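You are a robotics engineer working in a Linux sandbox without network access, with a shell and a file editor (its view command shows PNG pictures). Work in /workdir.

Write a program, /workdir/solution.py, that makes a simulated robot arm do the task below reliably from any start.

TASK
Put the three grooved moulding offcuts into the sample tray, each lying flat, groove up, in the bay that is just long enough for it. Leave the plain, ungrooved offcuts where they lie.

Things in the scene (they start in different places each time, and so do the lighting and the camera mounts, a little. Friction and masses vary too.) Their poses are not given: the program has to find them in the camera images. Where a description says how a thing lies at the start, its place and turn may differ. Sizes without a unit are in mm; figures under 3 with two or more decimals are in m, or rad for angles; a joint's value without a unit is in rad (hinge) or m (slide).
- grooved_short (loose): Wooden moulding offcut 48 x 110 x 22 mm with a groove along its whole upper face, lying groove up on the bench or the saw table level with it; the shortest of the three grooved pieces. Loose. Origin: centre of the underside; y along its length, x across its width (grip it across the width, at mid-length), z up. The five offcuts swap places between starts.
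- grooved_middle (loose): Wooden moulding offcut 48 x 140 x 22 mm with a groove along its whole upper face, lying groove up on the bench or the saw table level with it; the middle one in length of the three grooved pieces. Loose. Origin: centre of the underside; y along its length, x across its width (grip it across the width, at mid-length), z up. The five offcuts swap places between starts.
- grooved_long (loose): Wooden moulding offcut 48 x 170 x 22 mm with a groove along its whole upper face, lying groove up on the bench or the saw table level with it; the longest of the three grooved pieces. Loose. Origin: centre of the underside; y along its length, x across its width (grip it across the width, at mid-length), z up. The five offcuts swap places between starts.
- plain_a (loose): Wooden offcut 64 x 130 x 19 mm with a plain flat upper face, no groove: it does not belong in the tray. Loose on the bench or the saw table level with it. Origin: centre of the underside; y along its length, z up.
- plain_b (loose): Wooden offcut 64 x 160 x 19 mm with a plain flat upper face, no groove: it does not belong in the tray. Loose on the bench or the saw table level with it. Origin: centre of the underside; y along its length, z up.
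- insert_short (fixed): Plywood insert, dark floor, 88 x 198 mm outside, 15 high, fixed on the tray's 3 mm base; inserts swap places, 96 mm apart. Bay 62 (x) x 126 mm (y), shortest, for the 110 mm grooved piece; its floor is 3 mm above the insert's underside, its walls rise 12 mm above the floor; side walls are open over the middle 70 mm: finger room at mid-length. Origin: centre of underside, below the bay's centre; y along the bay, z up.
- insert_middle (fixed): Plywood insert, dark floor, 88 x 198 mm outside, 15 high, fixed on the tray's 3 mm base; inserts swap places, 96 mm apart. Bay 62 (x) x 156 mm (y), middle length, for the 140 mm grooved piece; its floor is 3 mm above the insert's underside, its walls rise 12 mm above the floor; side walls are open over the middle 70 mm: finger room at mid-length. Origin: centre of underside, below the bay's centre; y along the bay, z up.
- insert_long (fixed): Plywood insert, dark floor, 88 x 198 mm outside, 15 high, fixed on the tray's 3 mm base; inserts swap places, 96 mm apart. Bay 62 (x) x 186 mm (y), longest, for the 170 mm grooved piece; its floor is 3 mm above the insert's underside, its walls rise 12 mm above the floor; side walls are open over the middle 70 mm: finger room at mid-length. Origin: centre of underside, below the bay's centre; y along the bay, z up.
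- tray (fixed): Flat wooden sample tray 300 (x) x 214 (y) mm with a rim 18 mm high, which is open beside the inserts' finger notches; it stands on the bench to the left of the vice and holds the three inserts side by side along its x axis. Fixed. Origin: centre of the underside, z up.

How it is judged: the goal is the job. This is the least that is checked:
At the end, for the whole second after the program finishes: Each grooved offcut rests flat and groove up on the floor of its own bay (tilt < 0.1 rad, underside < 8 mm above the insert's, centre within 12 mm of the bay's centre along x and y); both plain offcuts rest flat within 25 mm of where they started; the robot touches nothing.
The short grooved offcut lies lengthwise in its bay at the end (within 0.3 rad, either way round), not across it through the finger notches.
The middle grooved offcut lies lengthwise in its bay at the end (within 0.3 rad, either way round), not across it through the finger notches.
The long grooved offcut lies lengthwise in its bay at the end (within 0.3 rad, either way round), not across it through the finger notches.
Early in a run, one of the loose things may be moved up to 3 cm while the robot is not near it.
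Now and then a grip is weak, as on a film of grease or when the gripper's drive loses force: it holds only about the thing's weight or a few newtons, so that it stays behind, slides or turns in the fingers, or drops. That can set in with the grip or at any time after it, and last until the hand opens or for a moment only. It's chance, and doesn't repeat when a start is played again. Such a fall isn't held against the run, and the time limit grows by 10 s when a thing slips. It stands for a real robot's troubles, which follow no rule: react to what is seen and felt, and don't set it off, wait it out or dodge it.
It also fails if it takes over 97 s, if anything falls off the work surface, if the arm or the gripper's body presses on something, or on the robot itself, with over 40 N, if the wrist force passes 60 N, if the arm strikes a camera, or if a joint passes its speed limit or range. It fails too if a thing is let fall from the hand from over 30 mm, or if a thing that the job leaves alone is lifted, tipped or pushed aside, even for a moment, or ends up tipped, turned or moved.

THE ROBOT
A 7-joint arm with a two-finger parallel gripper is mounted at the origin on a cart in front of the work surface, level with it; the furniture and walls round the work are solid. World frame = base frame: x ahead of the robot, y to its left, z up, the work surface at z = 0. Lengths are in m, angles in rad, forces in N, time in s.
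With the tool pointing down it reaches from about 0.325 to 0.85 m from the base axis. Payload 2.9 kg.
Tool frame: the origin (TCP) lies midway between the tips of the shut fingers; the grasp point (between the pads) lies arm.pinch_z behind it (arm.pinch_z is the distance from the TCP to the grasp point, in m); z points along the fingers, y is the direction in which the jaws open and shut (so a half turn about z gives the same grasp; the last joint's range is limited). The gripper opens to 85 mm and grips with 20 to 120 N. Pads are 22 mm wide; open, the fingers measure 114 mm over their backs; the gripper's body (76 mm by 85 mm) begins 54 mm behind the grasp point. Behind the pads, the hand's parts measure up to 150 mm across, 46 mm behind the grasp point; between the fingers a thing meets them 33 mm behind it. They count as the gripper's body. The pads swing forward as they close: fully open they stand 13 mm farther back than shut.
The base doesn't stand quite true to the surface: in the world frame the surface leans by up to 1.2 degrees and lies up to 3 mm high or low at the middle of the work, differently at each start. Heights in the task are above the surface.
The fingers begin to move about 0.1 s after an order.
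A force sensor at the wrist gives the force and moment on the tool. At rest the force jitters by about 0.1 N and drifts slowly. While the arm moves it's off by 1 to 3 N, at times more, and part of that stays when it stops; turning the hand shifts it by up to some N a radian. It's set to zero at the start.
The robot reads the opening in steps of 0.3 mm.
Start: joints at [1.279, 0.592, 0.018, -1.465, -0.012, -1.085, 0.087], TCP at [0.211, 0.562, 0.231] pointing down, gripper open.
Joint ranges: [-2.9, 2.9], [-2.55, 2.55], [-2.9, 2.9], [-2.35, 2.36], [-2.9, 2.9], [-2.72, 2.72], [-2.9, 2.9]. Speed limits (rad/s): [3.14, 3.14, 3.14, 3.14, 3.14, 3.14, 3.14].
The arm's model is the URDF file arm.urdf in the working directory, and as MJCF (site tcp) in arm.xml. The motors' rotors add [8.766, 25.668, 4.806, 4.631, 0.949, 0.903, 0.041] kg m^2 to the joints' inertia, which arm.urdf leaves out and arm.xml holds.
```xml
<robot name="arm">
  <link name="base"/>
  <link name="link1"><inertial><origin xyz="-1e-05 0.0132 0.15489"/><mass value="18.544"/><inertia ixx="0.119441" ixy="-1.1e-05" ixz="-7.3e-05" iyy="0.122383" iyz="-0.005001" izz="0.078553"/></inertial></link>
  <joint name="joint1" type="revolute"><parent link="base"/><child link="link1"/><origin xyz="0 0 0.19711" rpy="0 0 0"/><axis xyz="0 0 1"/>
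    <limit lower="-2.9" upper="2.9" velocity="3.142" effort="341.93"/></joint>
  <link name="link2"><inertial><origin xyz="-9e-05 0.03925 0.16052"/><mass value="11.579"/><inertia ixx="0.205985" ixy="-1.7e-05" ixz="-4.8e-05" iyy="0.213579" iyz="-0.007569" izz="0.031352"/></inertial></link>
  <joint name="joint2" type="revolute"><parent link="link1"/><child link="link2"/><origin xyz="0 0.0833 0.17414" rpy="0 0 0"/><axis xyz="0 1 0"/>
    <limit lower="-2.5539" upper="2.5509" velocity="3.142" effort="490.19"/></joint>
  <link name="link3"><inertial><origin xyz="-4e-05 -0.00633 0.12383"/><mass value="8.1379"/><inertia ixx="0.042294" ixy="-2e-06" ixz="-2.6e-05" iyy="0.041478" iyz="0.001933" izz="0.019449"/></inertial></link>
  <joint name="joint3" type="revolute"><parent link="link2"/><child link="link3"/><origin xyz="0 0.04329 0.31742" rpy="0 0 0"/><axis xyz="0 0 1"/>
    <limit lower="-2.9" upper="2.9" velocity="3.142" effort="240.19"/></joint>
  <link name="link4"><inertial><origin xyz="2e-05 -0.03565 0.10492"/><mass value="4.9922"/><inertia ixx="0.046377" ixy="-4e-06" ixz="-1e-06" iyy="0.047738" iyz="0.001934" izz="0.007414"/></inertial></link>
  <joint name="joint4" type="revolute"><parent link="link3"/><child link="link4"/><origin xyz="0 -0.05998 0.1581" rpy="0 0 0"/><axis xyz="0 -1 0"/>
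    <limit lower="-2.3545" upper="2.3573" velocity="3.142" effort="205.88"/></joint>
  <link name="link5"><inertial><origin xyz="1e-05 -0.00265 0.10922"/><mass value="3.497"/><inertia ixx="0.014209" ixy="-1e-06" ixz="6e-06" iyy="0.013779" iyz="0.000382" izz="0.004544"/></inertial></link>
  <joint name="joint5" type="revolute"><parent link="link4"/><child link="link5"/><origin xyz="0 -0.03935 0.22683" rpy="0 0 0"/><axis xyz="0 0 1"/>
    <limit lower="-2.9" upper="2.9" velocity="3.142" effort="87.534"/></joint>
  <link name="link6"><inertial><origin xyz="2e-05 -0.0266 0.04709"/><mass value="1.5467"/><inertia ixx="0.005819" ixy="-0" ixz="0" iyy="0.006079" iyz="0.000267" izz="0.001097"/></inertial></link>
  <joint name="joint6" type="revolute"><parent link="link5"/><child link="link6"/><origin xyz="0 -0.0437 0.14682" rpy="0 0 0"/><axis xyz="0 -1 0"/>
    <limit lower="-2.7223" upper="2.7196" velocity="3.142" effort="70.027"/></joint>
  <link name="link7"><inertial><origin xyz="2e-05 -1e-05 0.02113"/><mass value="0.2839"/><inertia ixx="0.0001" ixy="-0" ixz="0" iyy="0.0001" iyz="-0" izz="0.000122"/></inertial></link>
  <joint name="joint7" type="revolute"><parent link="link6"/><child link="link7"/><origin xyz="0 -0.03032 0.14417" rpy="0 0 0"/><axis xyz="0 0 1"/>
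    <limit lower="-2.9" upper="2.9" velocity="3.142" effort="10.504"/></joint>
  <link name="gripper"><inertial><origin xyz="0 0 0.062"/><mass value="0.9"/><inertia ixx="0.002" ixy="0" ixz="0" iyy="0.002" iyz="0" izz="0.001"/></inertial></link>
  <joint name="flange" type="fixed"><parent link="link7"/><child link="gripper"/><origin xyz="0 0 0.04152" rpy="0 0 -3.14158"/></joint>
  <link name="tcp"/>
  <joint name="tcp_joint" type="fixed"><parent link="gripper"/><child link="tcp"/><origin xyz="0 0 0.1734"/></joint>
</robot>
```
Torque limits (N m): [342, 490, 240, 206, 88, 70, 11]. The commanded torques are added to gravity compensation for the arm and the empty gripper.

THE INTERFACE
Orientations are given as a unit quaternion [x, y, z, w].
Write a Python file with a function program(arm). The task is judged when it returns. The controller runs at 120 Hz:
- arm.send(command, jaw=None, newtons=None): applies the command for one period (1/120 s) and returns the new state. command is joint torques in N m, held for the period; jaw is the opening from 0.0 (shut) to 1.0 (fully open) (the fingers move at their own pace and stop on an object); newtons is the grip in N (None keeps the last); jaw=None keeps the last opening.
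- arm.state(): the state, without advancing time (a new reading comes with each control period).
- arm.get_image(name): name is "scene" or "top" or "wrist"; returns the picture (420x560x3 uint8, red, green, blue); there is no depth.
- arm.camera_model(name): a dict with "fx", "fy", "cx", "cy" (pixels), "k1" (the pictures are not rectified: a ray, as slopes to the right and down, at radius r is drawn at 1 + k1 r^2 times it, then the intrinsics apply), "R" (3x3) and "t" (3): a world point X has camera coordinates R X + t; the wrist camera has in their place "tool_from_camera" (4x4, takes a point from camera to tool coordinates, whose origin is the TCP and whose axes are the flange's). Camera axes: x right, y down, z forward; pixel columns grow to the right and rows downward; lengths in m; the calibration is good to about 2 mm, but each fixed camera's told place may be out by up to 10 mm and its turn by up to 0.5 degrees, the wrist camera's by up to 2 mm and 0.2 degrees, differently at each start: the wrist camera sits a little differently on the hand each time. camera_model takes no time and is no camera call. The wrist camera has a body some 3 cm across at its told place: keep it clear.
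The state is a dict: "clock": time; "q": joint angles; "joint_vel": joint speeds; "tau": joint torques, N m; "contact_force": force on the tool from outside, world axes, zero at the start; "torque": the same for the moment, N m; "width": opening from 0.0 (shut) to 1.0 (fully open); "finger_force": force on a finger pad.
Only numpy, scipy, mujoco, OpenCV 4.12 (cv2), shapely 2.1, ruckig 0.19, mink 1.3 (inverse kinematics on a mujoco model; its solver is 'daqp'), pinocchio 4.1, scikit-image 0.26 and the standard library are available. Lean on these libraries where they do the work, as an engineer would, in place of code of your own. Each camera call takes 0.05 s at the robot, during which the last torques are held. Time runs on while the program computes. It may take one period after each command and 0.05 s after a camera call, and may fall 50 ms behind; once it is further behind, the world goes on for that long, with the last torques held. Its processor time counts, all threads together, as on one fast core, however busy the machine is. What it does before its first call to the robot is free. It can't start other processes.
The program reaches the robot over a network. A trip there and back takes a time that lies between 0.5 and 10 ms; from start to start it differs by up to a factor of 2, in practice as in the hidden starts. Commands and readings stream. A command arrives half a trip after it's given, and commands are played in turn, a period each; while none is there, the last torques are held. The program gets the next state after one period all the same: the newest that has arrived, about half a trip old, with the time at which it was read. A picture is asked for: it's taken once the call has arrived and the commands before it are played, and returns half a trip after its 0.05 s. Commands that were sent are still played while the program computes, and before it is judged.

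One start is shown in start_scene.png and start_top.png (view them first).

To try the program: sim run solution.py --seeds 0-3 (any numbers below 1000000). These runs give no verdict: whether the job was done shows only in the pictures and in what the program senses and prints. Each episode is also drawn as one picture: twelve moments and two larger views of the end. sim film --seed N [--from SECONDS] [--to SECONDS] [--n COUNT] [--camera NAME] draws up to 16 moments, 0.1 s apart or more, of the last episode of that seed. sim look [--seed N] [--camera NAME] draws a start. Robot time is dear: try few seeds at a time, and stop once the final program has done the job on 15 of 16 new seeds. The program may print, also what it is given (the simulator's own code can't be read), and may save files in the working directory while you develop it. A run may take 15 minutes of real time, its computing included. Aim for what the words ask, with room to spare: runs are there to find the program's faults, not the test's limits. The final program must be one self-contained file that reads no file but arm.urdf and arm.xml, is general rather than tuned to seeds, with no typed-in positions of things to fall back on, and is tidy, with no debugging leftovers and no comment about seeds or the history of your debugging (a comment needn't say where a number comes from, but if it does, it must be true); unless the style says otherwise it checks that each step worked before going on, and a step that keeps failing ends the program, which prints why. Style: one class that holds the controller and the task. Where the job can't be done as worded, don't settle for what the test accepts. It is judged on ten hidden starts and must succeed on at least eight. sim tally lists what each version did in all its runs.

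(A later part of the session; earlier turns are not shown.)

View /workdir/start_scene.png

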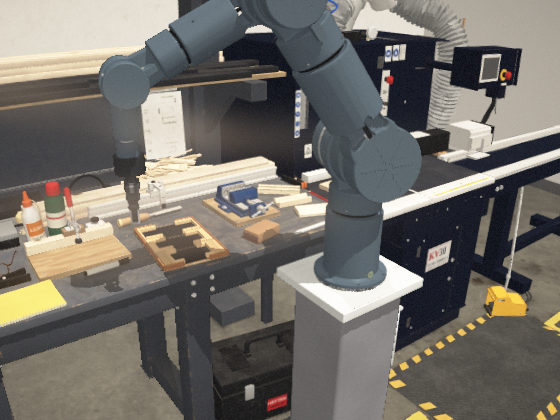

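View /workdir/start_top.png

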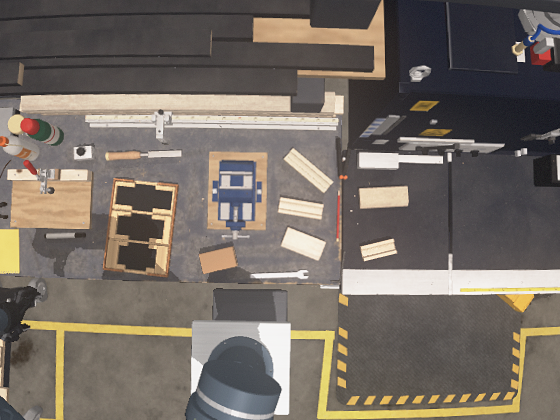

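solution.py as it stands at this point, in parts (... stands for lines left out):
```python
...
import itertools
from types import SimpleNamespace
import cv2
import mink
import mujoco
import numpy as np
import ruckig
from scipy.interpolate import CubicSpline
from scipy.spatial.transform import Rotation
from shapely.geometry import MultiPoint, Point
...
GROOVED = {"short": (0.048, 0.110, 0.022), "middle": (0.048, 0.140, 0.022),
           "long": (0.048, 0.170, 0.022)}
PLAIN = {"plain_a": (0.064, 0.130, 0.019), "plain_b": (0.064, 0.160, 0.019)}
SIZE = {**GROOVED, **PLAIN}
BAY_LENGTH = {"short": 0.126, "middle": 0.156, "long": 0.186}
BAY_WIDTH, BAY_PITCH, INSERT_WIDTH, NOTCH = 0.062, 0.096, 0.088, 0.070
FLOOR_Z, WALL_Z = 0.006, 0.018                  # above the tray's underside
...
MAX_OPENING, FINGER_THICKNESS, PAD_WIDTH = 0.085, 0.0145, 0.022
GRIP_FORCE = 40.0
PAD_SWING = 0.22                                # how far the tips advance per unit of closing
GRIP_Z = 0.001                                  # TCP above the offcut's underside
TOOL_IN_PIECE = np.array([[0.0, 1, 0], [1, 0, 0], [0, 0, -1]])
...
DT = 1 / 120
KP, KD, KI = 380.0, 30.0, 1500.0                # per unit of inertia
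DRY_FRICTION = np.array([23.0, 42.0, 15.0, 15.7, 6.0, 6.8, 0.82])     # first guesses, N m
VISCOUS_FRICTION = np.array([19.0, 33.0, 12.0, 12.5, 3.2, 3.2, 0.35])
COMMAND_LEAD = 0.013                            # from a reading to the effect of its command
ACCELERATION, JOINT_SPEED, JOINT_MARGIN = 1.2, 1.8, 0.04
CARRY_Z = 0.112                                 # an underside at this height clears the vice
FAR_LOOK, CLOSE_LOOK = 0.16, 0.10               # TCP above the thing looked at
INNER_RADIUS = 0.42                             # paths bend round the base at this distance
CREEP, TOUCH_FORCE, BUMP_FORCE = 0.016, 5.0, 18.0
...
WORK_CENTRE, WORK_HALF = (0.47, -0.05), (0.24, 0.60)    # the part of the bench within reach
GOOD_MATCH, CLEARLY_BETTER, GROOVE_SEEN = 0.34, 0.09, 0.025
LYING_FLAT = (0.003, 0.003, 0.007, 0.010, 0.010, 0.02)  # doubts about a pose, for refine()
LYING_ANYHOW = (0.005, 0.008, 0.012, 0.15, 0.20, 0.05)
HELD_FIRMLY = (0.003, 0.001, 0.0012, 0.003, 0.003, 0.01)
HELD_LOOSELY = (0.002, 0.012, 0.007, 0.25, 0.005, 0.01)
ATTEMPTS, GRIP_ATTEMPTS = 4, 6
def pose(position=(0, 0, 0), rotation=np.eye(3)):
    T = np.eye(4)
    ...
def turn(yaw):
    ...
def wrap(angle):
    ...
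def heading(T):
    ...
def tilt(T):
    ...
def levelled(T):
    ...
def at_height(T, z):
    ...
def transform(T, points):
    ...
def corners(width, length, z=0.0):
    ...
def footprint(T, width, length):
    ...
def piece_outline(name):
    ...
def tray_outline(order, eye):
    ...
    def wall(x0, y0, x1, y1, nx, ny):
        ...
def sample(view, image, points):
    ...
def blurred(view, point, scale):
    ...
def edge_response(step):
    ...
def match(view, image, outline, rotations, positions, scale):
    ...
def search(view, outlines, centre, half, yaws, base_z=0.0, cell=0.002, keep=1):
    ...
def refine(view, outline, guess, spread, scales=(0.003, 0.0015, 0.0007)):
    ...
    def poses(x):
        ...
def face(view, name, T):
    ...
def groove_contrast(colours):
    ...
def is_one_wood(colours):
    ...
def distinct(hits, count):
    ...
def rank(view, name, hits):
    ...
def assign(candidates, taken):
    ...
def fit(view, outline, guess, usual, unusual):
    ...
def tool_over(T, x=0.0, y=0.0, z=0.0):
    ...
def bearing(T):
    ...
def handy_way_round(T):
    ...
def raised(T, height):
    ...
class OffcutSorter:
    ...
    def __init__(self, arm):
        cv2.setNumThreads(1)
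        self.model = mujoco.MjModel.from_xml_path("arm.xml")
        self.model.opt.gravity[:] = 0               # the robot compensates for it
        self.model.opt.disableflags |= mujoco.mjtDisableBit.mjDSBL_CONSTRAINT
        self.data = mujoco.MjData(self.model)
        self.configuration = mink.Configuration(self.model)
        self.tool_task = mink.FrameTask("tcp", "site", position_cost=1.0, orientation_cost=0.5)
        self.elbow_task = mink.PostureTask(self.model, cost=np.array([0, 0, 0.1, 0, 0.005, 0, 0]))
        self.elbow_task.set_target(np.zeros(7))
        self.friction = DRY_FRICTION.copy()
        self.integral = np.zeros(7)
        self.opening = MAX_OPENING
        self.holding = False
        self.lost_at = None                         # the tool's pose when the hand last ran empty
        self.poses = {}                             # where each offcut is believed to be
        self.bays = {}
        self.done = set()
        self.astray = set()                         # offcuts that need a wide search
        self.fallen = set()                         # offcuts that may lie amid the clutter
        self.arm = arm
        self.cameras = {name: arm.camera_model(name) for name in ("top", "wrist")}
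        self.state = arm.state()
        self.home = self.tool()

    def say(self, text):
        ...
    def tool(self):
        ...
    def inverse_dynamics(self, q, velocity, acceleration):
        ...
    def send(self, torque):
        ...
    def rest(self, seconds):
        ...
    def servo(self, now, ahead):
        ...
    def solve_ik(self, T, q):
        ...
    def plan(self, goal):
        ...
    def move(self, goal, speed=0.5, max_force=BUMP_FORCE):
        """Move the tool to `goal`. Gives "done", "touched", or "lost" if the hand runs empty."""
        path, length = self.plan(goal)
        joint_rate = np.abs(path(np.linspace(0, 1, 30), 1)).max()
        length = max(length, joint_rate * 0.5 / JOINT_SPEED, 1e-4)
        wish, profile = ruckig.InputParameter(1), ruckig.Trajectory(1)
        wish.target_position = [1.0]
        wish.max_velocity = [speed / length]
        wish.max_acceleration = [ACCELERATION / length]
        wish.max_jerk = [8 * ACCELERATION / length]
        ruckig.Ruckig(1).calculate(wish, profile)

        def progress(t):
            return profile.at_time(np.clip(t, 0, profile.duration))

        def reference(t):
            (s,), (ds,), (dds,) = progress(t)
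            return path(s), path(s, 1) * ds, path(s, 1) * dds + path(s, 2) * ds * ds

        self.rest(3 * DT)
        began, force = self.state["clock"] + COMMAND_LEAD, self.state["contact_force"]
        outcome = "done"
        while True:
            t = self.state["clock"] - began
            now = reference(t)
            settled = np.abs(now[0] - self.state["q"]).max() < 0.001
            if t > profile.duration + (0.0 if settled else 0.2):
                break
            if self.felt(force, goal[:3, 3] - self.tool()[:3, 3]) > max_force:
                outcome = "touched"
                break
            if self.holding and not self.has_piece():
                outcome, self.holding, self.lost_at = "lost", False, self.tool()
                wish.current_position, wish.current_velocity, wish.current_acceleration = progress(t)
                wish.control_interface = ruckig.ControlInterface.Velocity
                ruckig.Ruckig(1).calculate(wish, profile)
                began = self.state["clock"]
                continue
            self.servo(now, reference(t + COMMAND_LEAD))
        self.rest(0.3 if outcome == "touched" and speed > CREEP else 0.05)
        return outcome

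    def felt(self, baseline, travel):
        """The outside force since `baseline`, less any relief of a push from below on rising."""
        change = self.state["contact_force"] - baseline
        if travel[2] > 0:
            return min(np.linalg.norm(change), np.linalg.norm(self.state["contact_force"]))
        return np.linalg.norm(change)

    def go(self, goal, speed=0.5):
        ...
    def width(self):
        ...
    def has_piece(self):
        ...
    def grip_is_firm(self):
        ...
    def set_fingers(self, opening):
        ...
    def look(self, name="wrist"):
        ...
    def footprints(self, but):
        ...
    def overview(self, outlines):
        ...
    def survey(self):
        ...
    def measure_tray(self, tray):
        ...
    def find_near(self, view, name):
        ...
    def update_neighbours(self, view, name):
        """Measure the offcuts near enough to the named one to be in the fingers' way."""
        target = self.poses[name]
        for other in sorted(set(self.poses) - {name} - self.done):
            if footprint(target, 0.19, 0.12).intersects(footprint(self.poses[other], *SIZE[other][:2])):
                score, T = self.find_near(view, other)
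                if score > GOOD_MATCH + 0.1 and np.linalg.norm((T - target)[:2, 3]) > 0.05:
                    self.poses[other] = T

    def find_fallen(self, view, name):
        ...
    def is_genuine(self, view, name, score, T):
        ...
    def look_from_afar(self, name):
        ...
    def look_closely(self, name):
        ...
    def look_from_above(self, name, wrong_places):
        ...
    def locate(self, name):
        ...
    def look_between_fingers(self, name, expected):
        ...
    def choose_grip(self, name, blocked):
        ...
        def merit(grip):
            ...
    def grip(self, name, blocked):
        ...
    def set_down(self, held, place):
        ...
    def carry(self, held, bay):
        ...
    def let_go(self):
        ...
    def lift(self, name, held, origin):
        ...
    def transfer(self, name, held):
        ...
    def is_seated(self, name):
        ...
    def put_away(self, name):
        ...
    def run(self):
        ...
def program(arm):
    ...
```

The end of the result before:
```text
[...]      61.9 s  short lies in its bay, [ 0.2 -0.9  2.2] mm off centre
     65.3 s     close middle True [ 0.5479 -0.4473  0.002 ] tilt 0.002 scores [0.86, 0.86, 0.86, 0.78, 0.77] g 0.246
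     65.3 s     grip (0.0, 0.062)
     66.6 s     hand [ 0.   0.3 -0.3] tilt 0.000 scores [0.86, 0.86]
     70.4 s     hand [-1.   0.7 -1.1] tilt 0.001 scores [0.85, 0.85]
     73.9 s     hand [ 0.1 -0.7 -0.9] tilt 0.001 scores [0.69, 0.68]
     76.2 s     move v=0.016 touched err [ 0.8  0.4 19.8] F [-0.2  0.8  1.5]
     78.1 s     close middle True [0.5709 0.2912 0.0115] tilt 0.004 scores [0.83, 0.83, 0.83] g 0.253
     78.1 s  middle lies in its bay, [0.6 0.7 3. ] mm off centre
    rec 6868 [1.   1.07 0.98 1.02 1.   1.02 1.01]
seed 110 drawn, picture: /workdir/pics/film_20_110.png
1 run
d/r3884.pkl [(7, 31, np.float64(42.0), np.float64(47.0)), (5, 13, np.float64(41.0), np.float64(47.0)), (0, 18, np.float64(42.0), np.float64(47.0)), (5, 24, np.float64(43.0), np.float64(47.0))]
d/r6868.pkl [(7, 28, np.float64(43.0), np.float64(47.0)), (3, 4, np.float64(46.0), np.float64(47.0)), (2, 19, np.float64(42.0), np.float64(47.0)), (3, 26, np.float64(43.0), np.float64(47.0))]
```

```bash
cd /workdir; python3 - <<'E'
s=open('solution.py').read()
def rep(a,b):
    global s
    assert s.count(a)==1,a
    s=s.replace(a,b)
rep('''        outcome = "done"
''','''        rising = goal[2, 3] > self.tool()[2, 3]
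        outcome = "done"
''')
rep("self.felt(force, goal[:3, 3] - self.tool()[:3, 3])","self.felt(force, rising)")
rep("def felt(self, baseline, travel)","def felt(self, baseline, rising)")
rep("if travel[2] > 0:","if rising:")
rep("        self.done = set()\n","        self.done = set()                           # offcuts seen lying in their bays\n")
rep("        self.bays = {}\n","        self.bays = {}                              # the pose of each bay's floor\n")
rep('''        target = self.poses[name]
''','''        target = self.poses[name]
        surroundings = footprint(target, 0.19, 0.12)
''')
rep("if footprint(target, 0.19, 0.12).intersects","if surroundings.intersects")
rep('''        outcome, self.holding, self.lost_at = "lost", False, self.tool()
''','''        outcome, self.holding, self.lost_at = "lost", False, self.tool()
                # Brake along the path.
''')
open('solution.py','w').write(s)
E
awk 'length>102' solution.py; python3 -m pyflakes solution.py 2>/dev/null; sed -n 1,62p solution.py; sim run solution.py --seeds 2000-2007
```

```text
"""Put the three grooved offcuts into the bays of the sample tray.

The top camera gives the rough layout. The wrist camera then measures the tray, each offcut
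before it is gripped, the offcut in the hand, and the offcut in its bay. Everything is found
by matching the known outlines to edges in the pictures, as the colour of the wood varies.
"""
import itertools
from types import SimpleNamespace

import cv2
import mink
import mujoco
import numpy as np
import ruckig
from scipy.interpolate import CubicSpline
from scipy.spatial.transform import Rotation
from shapely.geometry import MultiPoint, Point

# Things: width, length and height in m.
GROOVED = {"short": (0.048, 0.110, 0.022), "middle": (0.048, 0.140, 0.022),
           "long": (0.048, 0.170, 0.022)}
PLAIN = {"plain_a": (0.064, 0.130, 0.019), "plain_b": (0.064, 0.160, 0.019)}
SIZE = {**GROOVED, **PLAIN}
BAY_LENGTH = {"short": 0.126, "middle": 0.156, "long": 0.186}
BAY_WIDTH, BAY_PITCH, INSERT_WIDTH, NOTCH = 0.062, 0.096, 0.088, 0.070
FLOOR_Z, WALL_Z = 0.006, 0.018                  # above the tray's underside

# Hand.
MAX_OPENING, FINGER_THICKNESS, PAD_WIDTH = 0.085, 0.0145, 0.022
GRIP_FORCE = 40.0
PAD_SWING = 0.22                                # how far the tips advance per unit of closing
GRIP_Z = 0.001                                  # TCP above the offcut's underside
TOOL_IN_PIECE = np.array([[0.0, 1, 0], [1, 0, 0], [0, 0, -1]])

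# Motion.
DT = 1 / 120
KP, KD, KI = 380.0, 30.0, 1500.0                # per unit of inertia
DRY_FRICTION = np.array([23.0, 42.0, 15.0, 15.7, 6.0, 6.8, 0.82])     # first guesses, N m
VISCOUS_FRICTION = np.array([19.0, 33.0, 12.0, 12.5, 3.2, 3.2, 0.35])
COMMAND_LEAD = 0.013                            # from a reading to the effect of its command
ACCELERATION, JOINT_SPEED, JOINT_MARGIN = 1.2, 1.8, 0.04
CARRY_Z = 0.112                                 # an underside at this height clears the vice
FAR_LOOK, CLOSE_LOOK = 0.16, 0.10               # TCP above the thing looked at
INNER_RADIUS = 0.42                             # paths bend round the base at this distance
CREEP, TOUCH_FORCE, BUMP_FORCE = 0.016, 5.0, 18.0

# Vision.
WORK_CENTRE, WORK_HALF = (0.47, -0.05), (0.24, 0.60)    # the part of the bench within reach
GOOD_MATCH, CLEARLY_BETTER, GROOVE_SEEN = 0.34, 0.09, 0.025
LYING_FLAT = (0.003, 0.003, 0.007, 0.010, 0.010, 0.02)  # doubts about a pose, for refine()
LYING_ANYHOW = (0.005, 0.008, 0.012, 0.15, 0.20, 0.05)
HELD_FIRMLY = (0.003, 0.001, 0.0012, 0.003, 0.003, 0.01)
HELD_LOOSELY = (0.002, 0.012, 0.007, 0.25, 0.005, 0.01)

ATTEMPTS, GRIP_ATTEMPTS = 4, 6


def pose(position=(0, 0, 0), rotation=np.eye(3)):
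    T = np.eye(4)
    T[:3, :3], T[:3, 3] = rotation, position
    return T

seed 2000: ran (51.02 s, 3.51 s of it while the program computed)
  peaks (forces smoothed over 0.04 s; joint_speed as a share of its limit): {'wrist_N': 7.67, 'joint_speed': 0.46}
  printed:
      3.0 s  tray at [ 0.473  0.334 -0.004], bays middle, short, long
     17.9 s  short lies in its bay, [0.4 1.1 0.9] mm off centre
     33.5 s  middle lies in its bay, [1.1 1.1 1.8] mm off centre
     49.5 s  long lies in its bay, [ 1.   0.2 -1.2] mm off centre
seed 2001: ran (51.47 s, 3.97 s of it while the program computed)
  peaks (forces smoothed over 0.04 s; joint_speed as a share of its limit): {'wrist_N': 10.29, 'joint_speed': 0.48}
  printed:
      3.7 s  tray at [ 0.478  0.277 -0.009], bays middle, long, short
     18.5 s  long lies in its bay, [1.1 1.  0.5] mm off centre
     34.2 s  middle lies in its bay, [0.6 1.1 2.9] mm off centre
     50.0 s  short lies in its bay, [0.7 0.7 2.3] mm off centre
seed 2002: ran (50.29 s, 3.76 s of it while the program computed)
  peaks (forces smoothed over 0.04 s; joint_speed as a share of its limit): {'wrist_N': 8.45, 'joint_speed': 0.47}
  printed:
      3.5 s  tray at [0.447 0.282 0.   ], bays short, long, middle
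     18.8 s  long lies in its bay, [0.7 0.8 0.8] mm off centre
     33.3 s  middle lies in its bay, [ 0.6 -0.7  2. ] mm off centre
     48.8 s  short lies in its bay, [-0.1 -1.3  2.6] mm off centre
seed 2003: ran (52.49 s, 4.03 s of it while the program computed)
  peaks (forces smoothed over 0.04 s; joint_speed as a share of its limit): {'wrist_N': 9.78, 'joint_speed': 0.52}
  printed:
      3.3 s  tray at [ 0.482  0.318 -0.003], bays middle, long, short
     18.9 s  middle lies in its bay, [ 0.8  0.5 -3.2] mm off centre
     33.9 s  short lies in its bay, [ 0.1  1.4 -3. ] mm off centre
     50.9 s  long lies in its bay, [ 0.7  0.7 -5.2] mm off centre
seed 2004: ran (52.48 s, 4.02 s of it while the program computed)
  peaks (forces smoothed over 0.04 s; joint_speed as a share of its limit): {'wrist_N': 11.21, 'joint_speed': 0.46}
  printed:
      3.4 s  tray at [0.481 0.302 0.   ], bays long, middle, short
     18.4 s  long lies in its bay, [0.9 1.4 0.8] mm off centre
     34.8 s  middle lies in its bay, [0.8 1.5 2.6] mm off centre
     51.0 s  short lies in its bay, [0.8 0.5 2. ] mm off centre
seed 2005: ran (51.87 s, 4.22 s of it while the program computed)
  peaks (forces smoothed over 0.04 s; joint_speed as a share of its limit): {'wrist_N': 9.8, 'joint_speed': 0.51}
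  printed:
      3.4 s  tray at [0.494 0.347 0.009], bays long, middle, short
     18.3 s  short lies in its bay, [ 0.2  0.6 -2.3] mm off centre
     33.7 s  long lies in its bay, [ 1.  -0.  -0.5] mm off centre
     50.3 s  middle lies in its bay, [ 0.7  1.4 -2.9] mm off centre
seed 2006: ran (49.93 s, 3.81 s of it while the program computed)
  peaks (forces smoothed over 0.04 s; joint_speed as a share of its limit): {'wrist_N': 12.42, 'joint_speed': 0.52}
  printed:
      3.3 s  tray at [ 0.44   0.283 -0.004], bays short, middle, long
     17.9 s  short lies in its bay, [0.3 0.8 1.7] mm off centre
     32.4 s  middle lies in its bay, [0.8 0.9 1.9] mm off centre
     48.4 s  long lies in its bay, [0.8 0.8 0.2] mm off centre
seed 2007: ran (59.44 s, 3.88 s of it while the program computed)
  peaks (forces smoothed over 0.04 s; joint_speed as a share of its limit): {'wrist_N': 10.0, 'joint_speed': 0.46}
  printed:
      3.2 s  tray at [0.466 0.311 0.002], bays short, middle, long
     18.2 s  long lies in its bay, [ 1.   1.4 -0.2] mm off centre
     25.4 s  middle did not come up in a firm grip
     42.0 s  middle lies in its bay, [1.1 1.5 2.2] mm off centre
     57.9 s  short lies in its bay, [0.9 1.  2.1] mm off centre
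seed 2000 drawn, picture: /workdir/pics/film_28_2000.png
seed 2001 drawn, picture: /workdir/pics/film_28_2001.png
seed 2002 drawn, picture: /workdir/pics/film_28_2002.png
seed 2003 drawn, picture: /workdir/pics/film_28_2003.png
seed 2004 drawn, picture: /workdir/pics/film_28_2004.png
seed 2005 drawn, picture: /workdir/pics/film_28_2005.png
seed 2006 drawn, picture: /workdir/pics/film_28_2006.png
seed 2007 drawn, picture: /workdir/pics/film_28_2007.png
8 run
```

```bash
cd /workdir; sim run solution.py --seeds 2008-2015 | grep -v drawn; cat > ends.py <<'E'
import cv2,numpy as np,glob,subprocess,sys
out=[]
for s in range(int(sys.argv[1]),int(sys.argv[2])):
    f=cv2.imread(glob.glob(f'pics/film_*_{s}.png')[0])[675:]
    p=subprocess.run(['sim','look','--seed',str(s),'--camera','top'],capture_output=True,text=True).stdout.split()[-1]
    a=cv2.resize(cv2.imread(p),(600,450))[120:330,90:480];b=f[120:330,690:1080]
    o=np.hstack([a,b,cv2.resize(f[:,:600],(280,210),interpolation=cv2.INTER_AREA)]);cv2.putText(o,str(s),(2,14),0,.5,(0,255,0),2);out.append(o)
cv2.imwrite('m.png',np.vstack([np.hstack(out[i:i+2]) for i in range(0,len(out),2)]))
E
python3 ends.py 2000 2016; sim tally
```

View /workdir/m.png

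```text
seed 2008: ran (51.38 s, 3.81 s of it while the program computed)
  peaks (forces smoothed over 0.04 s; joint_speed as a share of its limit): {'wrist_N': 15.12, 'joint_speed': 0.41}
  printed:
      3.4 s  tray at [ 0.474  0.276 -0.   ], bays long, short, middle
     19.0 s  long lies in its bay, [1.3 1.3 0.7] mm off centre
     33.9 s  short lies in its bay, [ 0.5 -1.1  2. ] mm off centre
     49.8 s  middle lies in its bay, [0.8 0.3 1.6] mm off centre
seed 2009: ran (51.58 s, 4.22 s of it while the program computed)
  peaks (forces smoothed over 0.04 s; joint_speed as a share of its limit): {'wrist_N': 8.28, 'joint_speed': 0.5}
  printed:
      3.5 s  tray at [0.438 0.321 0.004], bays middle, long, short
     19.1 s  short lies in its bay, [0.9 0.5 1.5] mm off centre
     34.0 s  middle lies in its bay, [ 1.  -0.1  2.8] mm off centre
     50.0 s  long lies in its bay, [ 1.  -0.3  5.9] mm off centre
seed 2010: stopped at 23.38 s: the arm or the gripper's body pressed on something with over 40 N (arm wrist1 on rack_c4) (23.38 s, 3.67 s of it while the program computed)
  peaks (forces smoothed over 0.04 s; joint_speed as a share of its limit): {'wrist_N': 11.82, 'joint_speed': 0.52}
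  printed:
      4.1 s  tray at [0.464 0.28  0.003], bays middle, long, short
     19.7 s  long lies in its bay, [ 0.3  0.9 -7. ] mm off centre
seed 2011: ran (61.86 s, 5.16 s of it while the program computed)
  peaks (forces smoothed over 0.04 s; joint_speed as a share of its limit): {'wrist_N': 10.25, 'joint_speed': 0.41}
  printed:
      4.3 s  tray at [0.479 0.28  0.007], bays middle, long, short
     19.4 s  middle lies in its bay, [ 0.6  0.9 -3.8] mm off centre
     34.5 s  short lies in its bay, [ 0.7  0.3 -4.2] mm off centre
     42.6 s  long did not come up in a firm grip
     60.3 s  long lies in its bay, [ 0.8 -0.9 -1.6] mm off centre
seed 2012: ran (50.69 s, 3.33 s of it while the program computed)
  peaks (forces smoothed over 0.04 s; joint_speed as a share of its limit): {'wrist_N': 9.4, 'joint_speed': 0.43}
  printed:
      3.3 s  tray at [ 0.461  0.299 -0.005], bays middle, long, short
     18.0 s  short lies in its bay, [-0.4 -0.7  2.2] mm off centre
     33.5 s  middle lies in its bay, [0.7 0.  2.1] mm off centre
     49.2 s  long lies in its bay, [0.3 0.7 0. ] mm off centre
seed 2013: ran (50.77 s, 3.32 s of it while the program computed)
  peaks (forces smoothed over 0.04 s; joint_speed as a share of its limit): {'wrist_N': 7.77, 'joint_speed': 0.48}
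  printed:
      3.3 s  tray at [ 0.482  0.299 -0.001], bays middle, long, short
     18.3 s  middle lies in its bay, [1.3 0.5 2.8] mm off centre
     33.5 s  short lies in its bay, [1.2 0.5 1. ] mm off centre
     49.2 s  long lies in its bay, [ 1.1  0.8 -0.2] mm off centre
seed 2014: ran (57.95 s, 3.62 s of it while the program computed)
  peaks (forces smoothed over 0.04 s; joint_speed as a share of its limit): {'wrist_N': 10.33, 'joint_speed': 0.47}
  printed:
      3.2 s  tray at [0.463 0.329 0.004], bays long, middle, short
     17.9 s  long lies in its bay, [ 0.7  1.2 -1. ] mm off centre
     33.1 s  middle lies in its bay, [0.5 1.6 1.7] mm off centre
     40.9 s  short did not come up in a firm grip
     56.4 s  short lies in its bay, [0.4 0.1 1.1] mm off centre
seed 2015: ran (49.91 s, 3.57 s of it while the program computed)
  peaks (forces smoothed over 0.04 s; joint_speed as a share of its limit): {'wrist_N': 9.28, 'joint_speed': 0.51}
  printed:
      3.2 s  tray at [ 0.477  0.307 -0.01 ], bays long, short, middle
     18.1 s  short lies in its bay, [0.4 0.2 2. ] mm off centre
     32.8 s  middle lies in its bay, [0.3 0.4 2. ] mm off centre
     48.4 s  long lies in its bay, [ 1.2 -0.5  0.1] mm off centre
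8 run
version 1, probe.py: 1 runs, on seeds 1; peak wrist force 0 N, highest fall 0 mm, largest shift of a thing to be left alone 0 mm
version 2, collect.py: 1 runs, on seeds 1; peak wrist force 50 N, highest fall 0 mm, largest shift of a thing to be left alone 0 mm
version 3, dev.py: 1 runs, on seeds 6; peak wrist force 14 N, highest fall 0 mm, largest shift of a thing to be left alone 0 mm
version 4, dev.py: 3 runs, on seeds 5,9,13; peak wrist force 17 N, highest fall 0 mm, largest shift of a thing to be left alone 3 mm
version 5, dev.py: 6 runs, on seeds 100-105; peak wrist force 14 N, highest fall 0 mm, largest shift of a thing to be left alone 0 mm
version 6, dev.py: 2 runs, on seeds 106-107; peak wrist force 46 N, highest fall 30 mm, largest shift of a thing to be left alone 0 mm
version 7, dev.py: 2 runs, on seeds 108-109; peak wrist force 62 N, highest fall 93 mm, largest shift of a thing to be left alone 0 mm
version 8, dev.py: 2 runs, on seeds 110-111; peak wrist force 17 N, highest fall 24 mm, largest shift of a thing to be left alone 0 mm
version 9, dev.py: 1 runs, on seeds 109; peak wrist force 9 N, highest fall 64 mm, largest shift of a thing to be left alone 0 mm
version 10, dev.py: 1 runs, on seeds 110; peak wrist force 17 N, highest fall 26 mm, largest shift of a thing to be left alone 0 mm
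version 11, solution.py as it stands: 16 runs, on seeds 2000-2015; peak wrist force 15 N, highest fall 0 mm, largest shift of a thing to be left alone 0 mm
```

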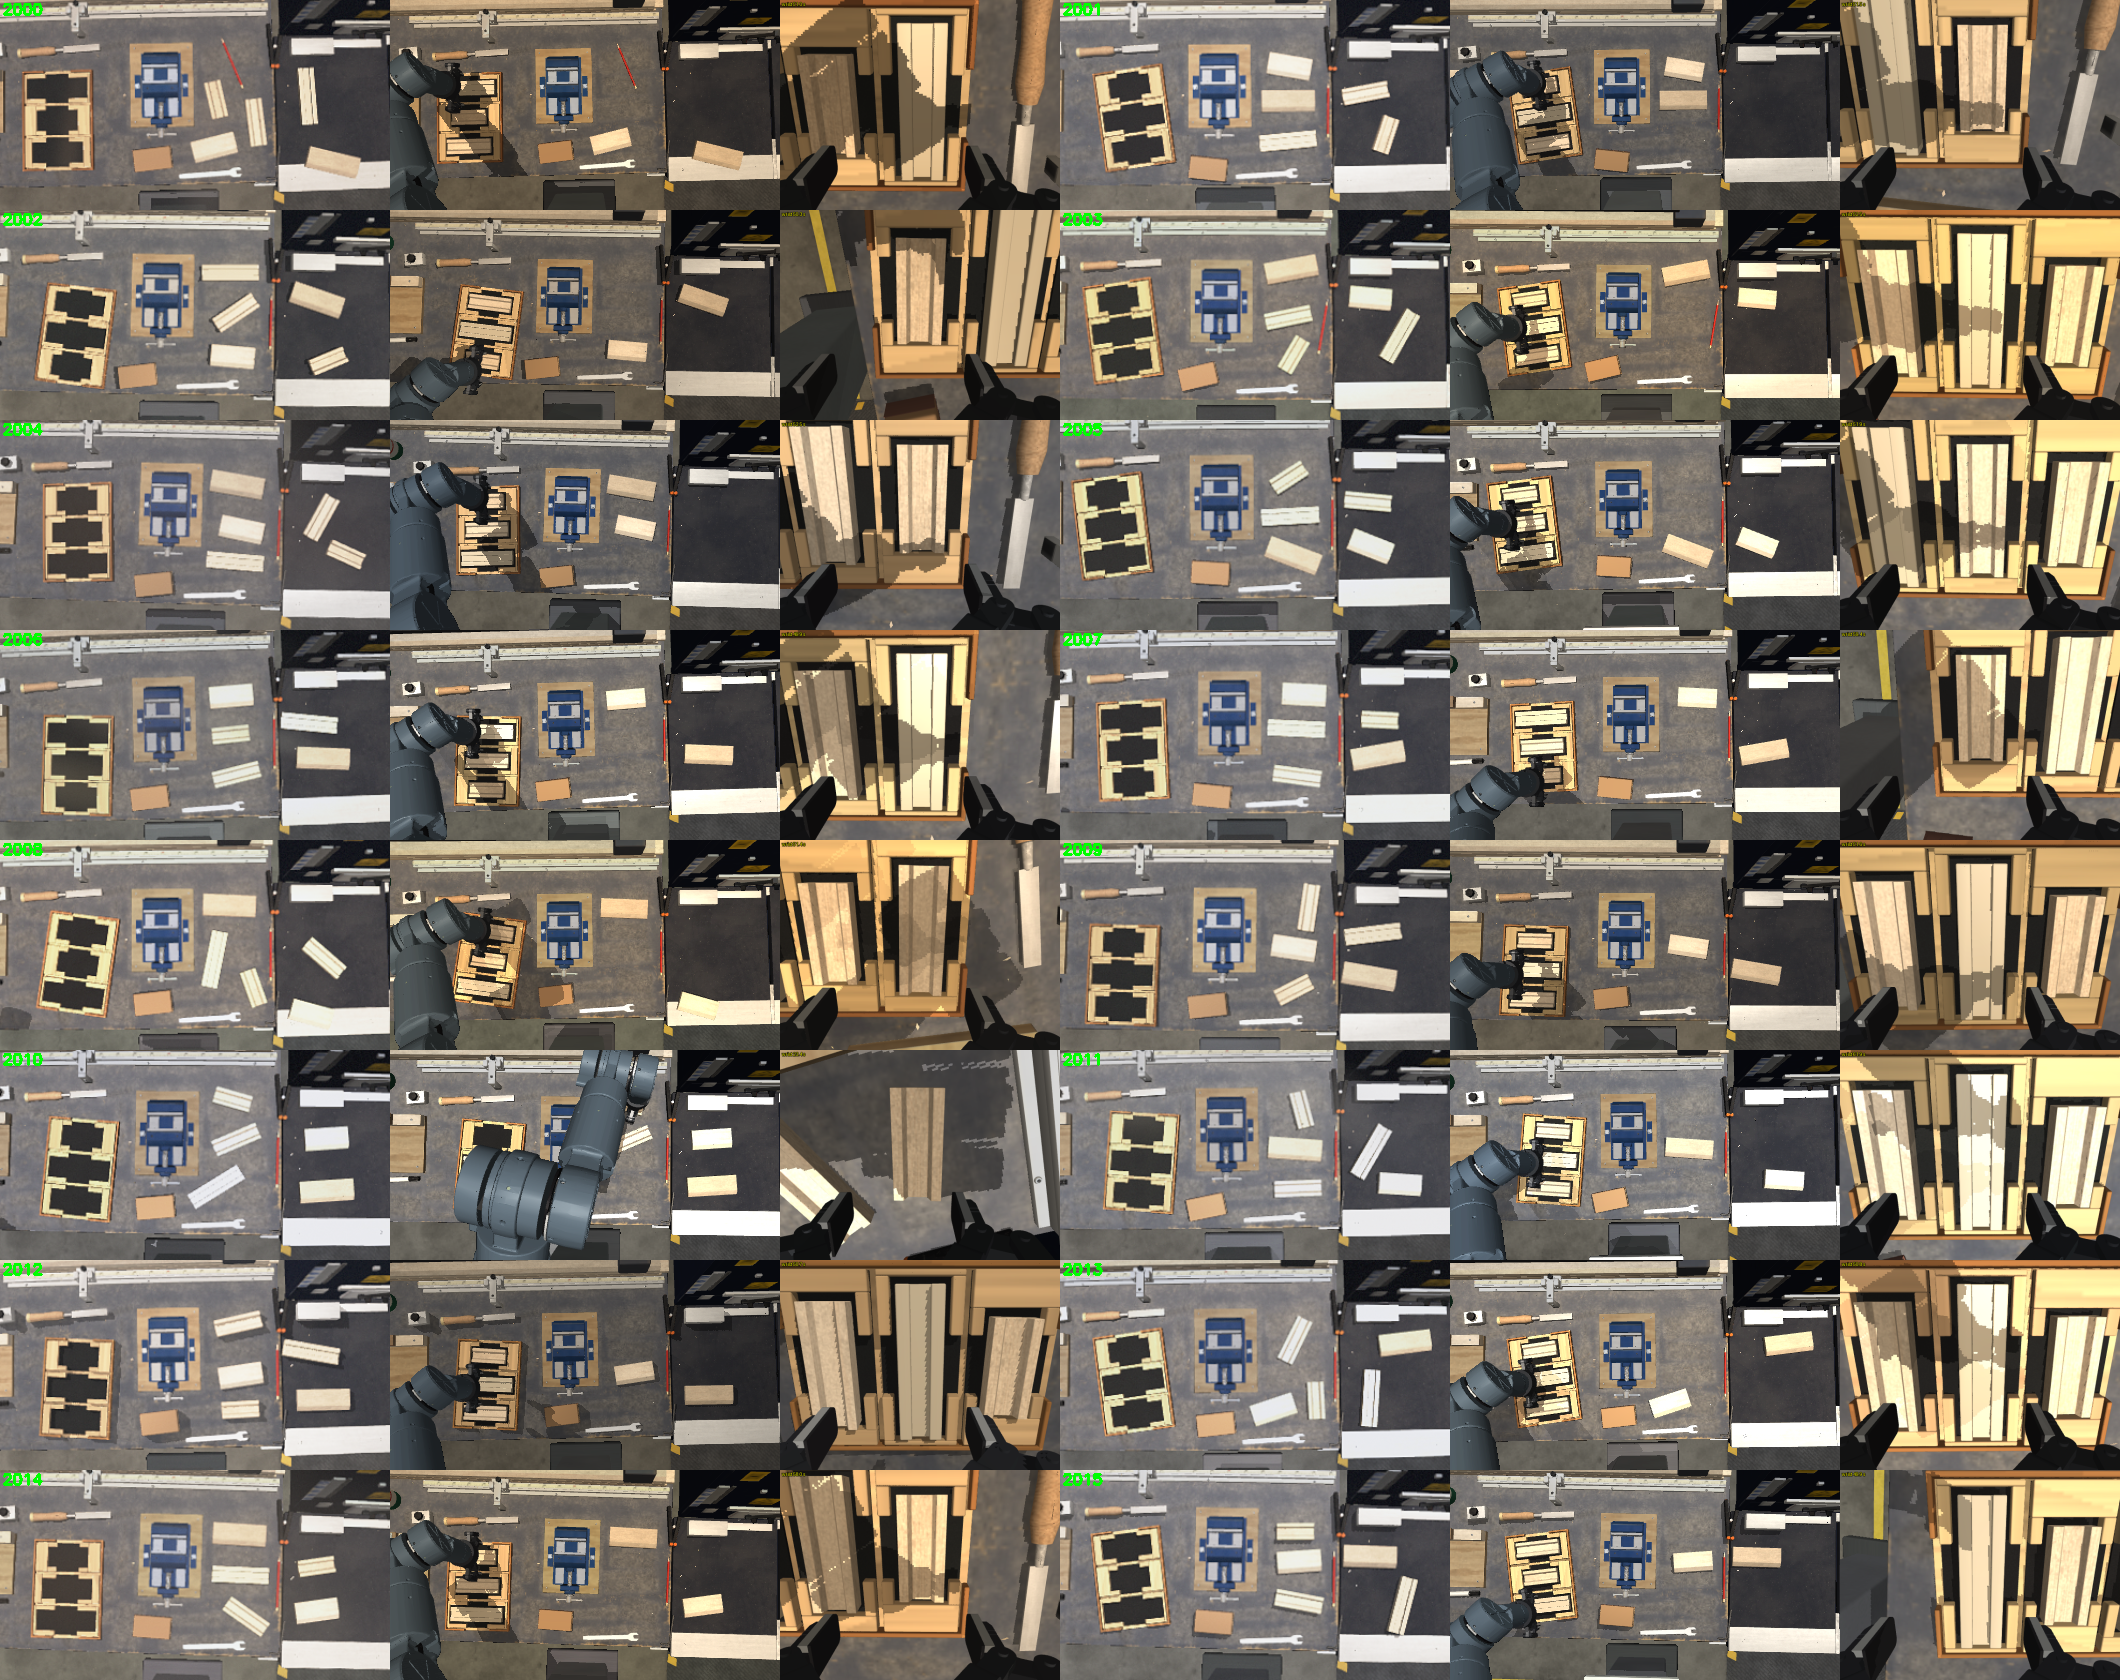

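```bash
cd /workdir; sim film --seed 2010 --from 22.0 --to 23.38 --n 4 --camera scene;  sim film --seed 2010 --from 22.0 --to 23.38 --n 4 --camera top; sim film --seed 5 --from 6.8 --to 10.2 --n 12 --camera wrist; ls -t pics | head -3
```

View /workdir/pics/film_36_2010.png

```text
picture: /workdir/pics/part_2_2010.png
picture: /workdir/pics/part_3_2010.png
picture: /workdir/pics/part_4_5.png
part_4_5.png
part_3_2010.png
part_2_2010.png
```

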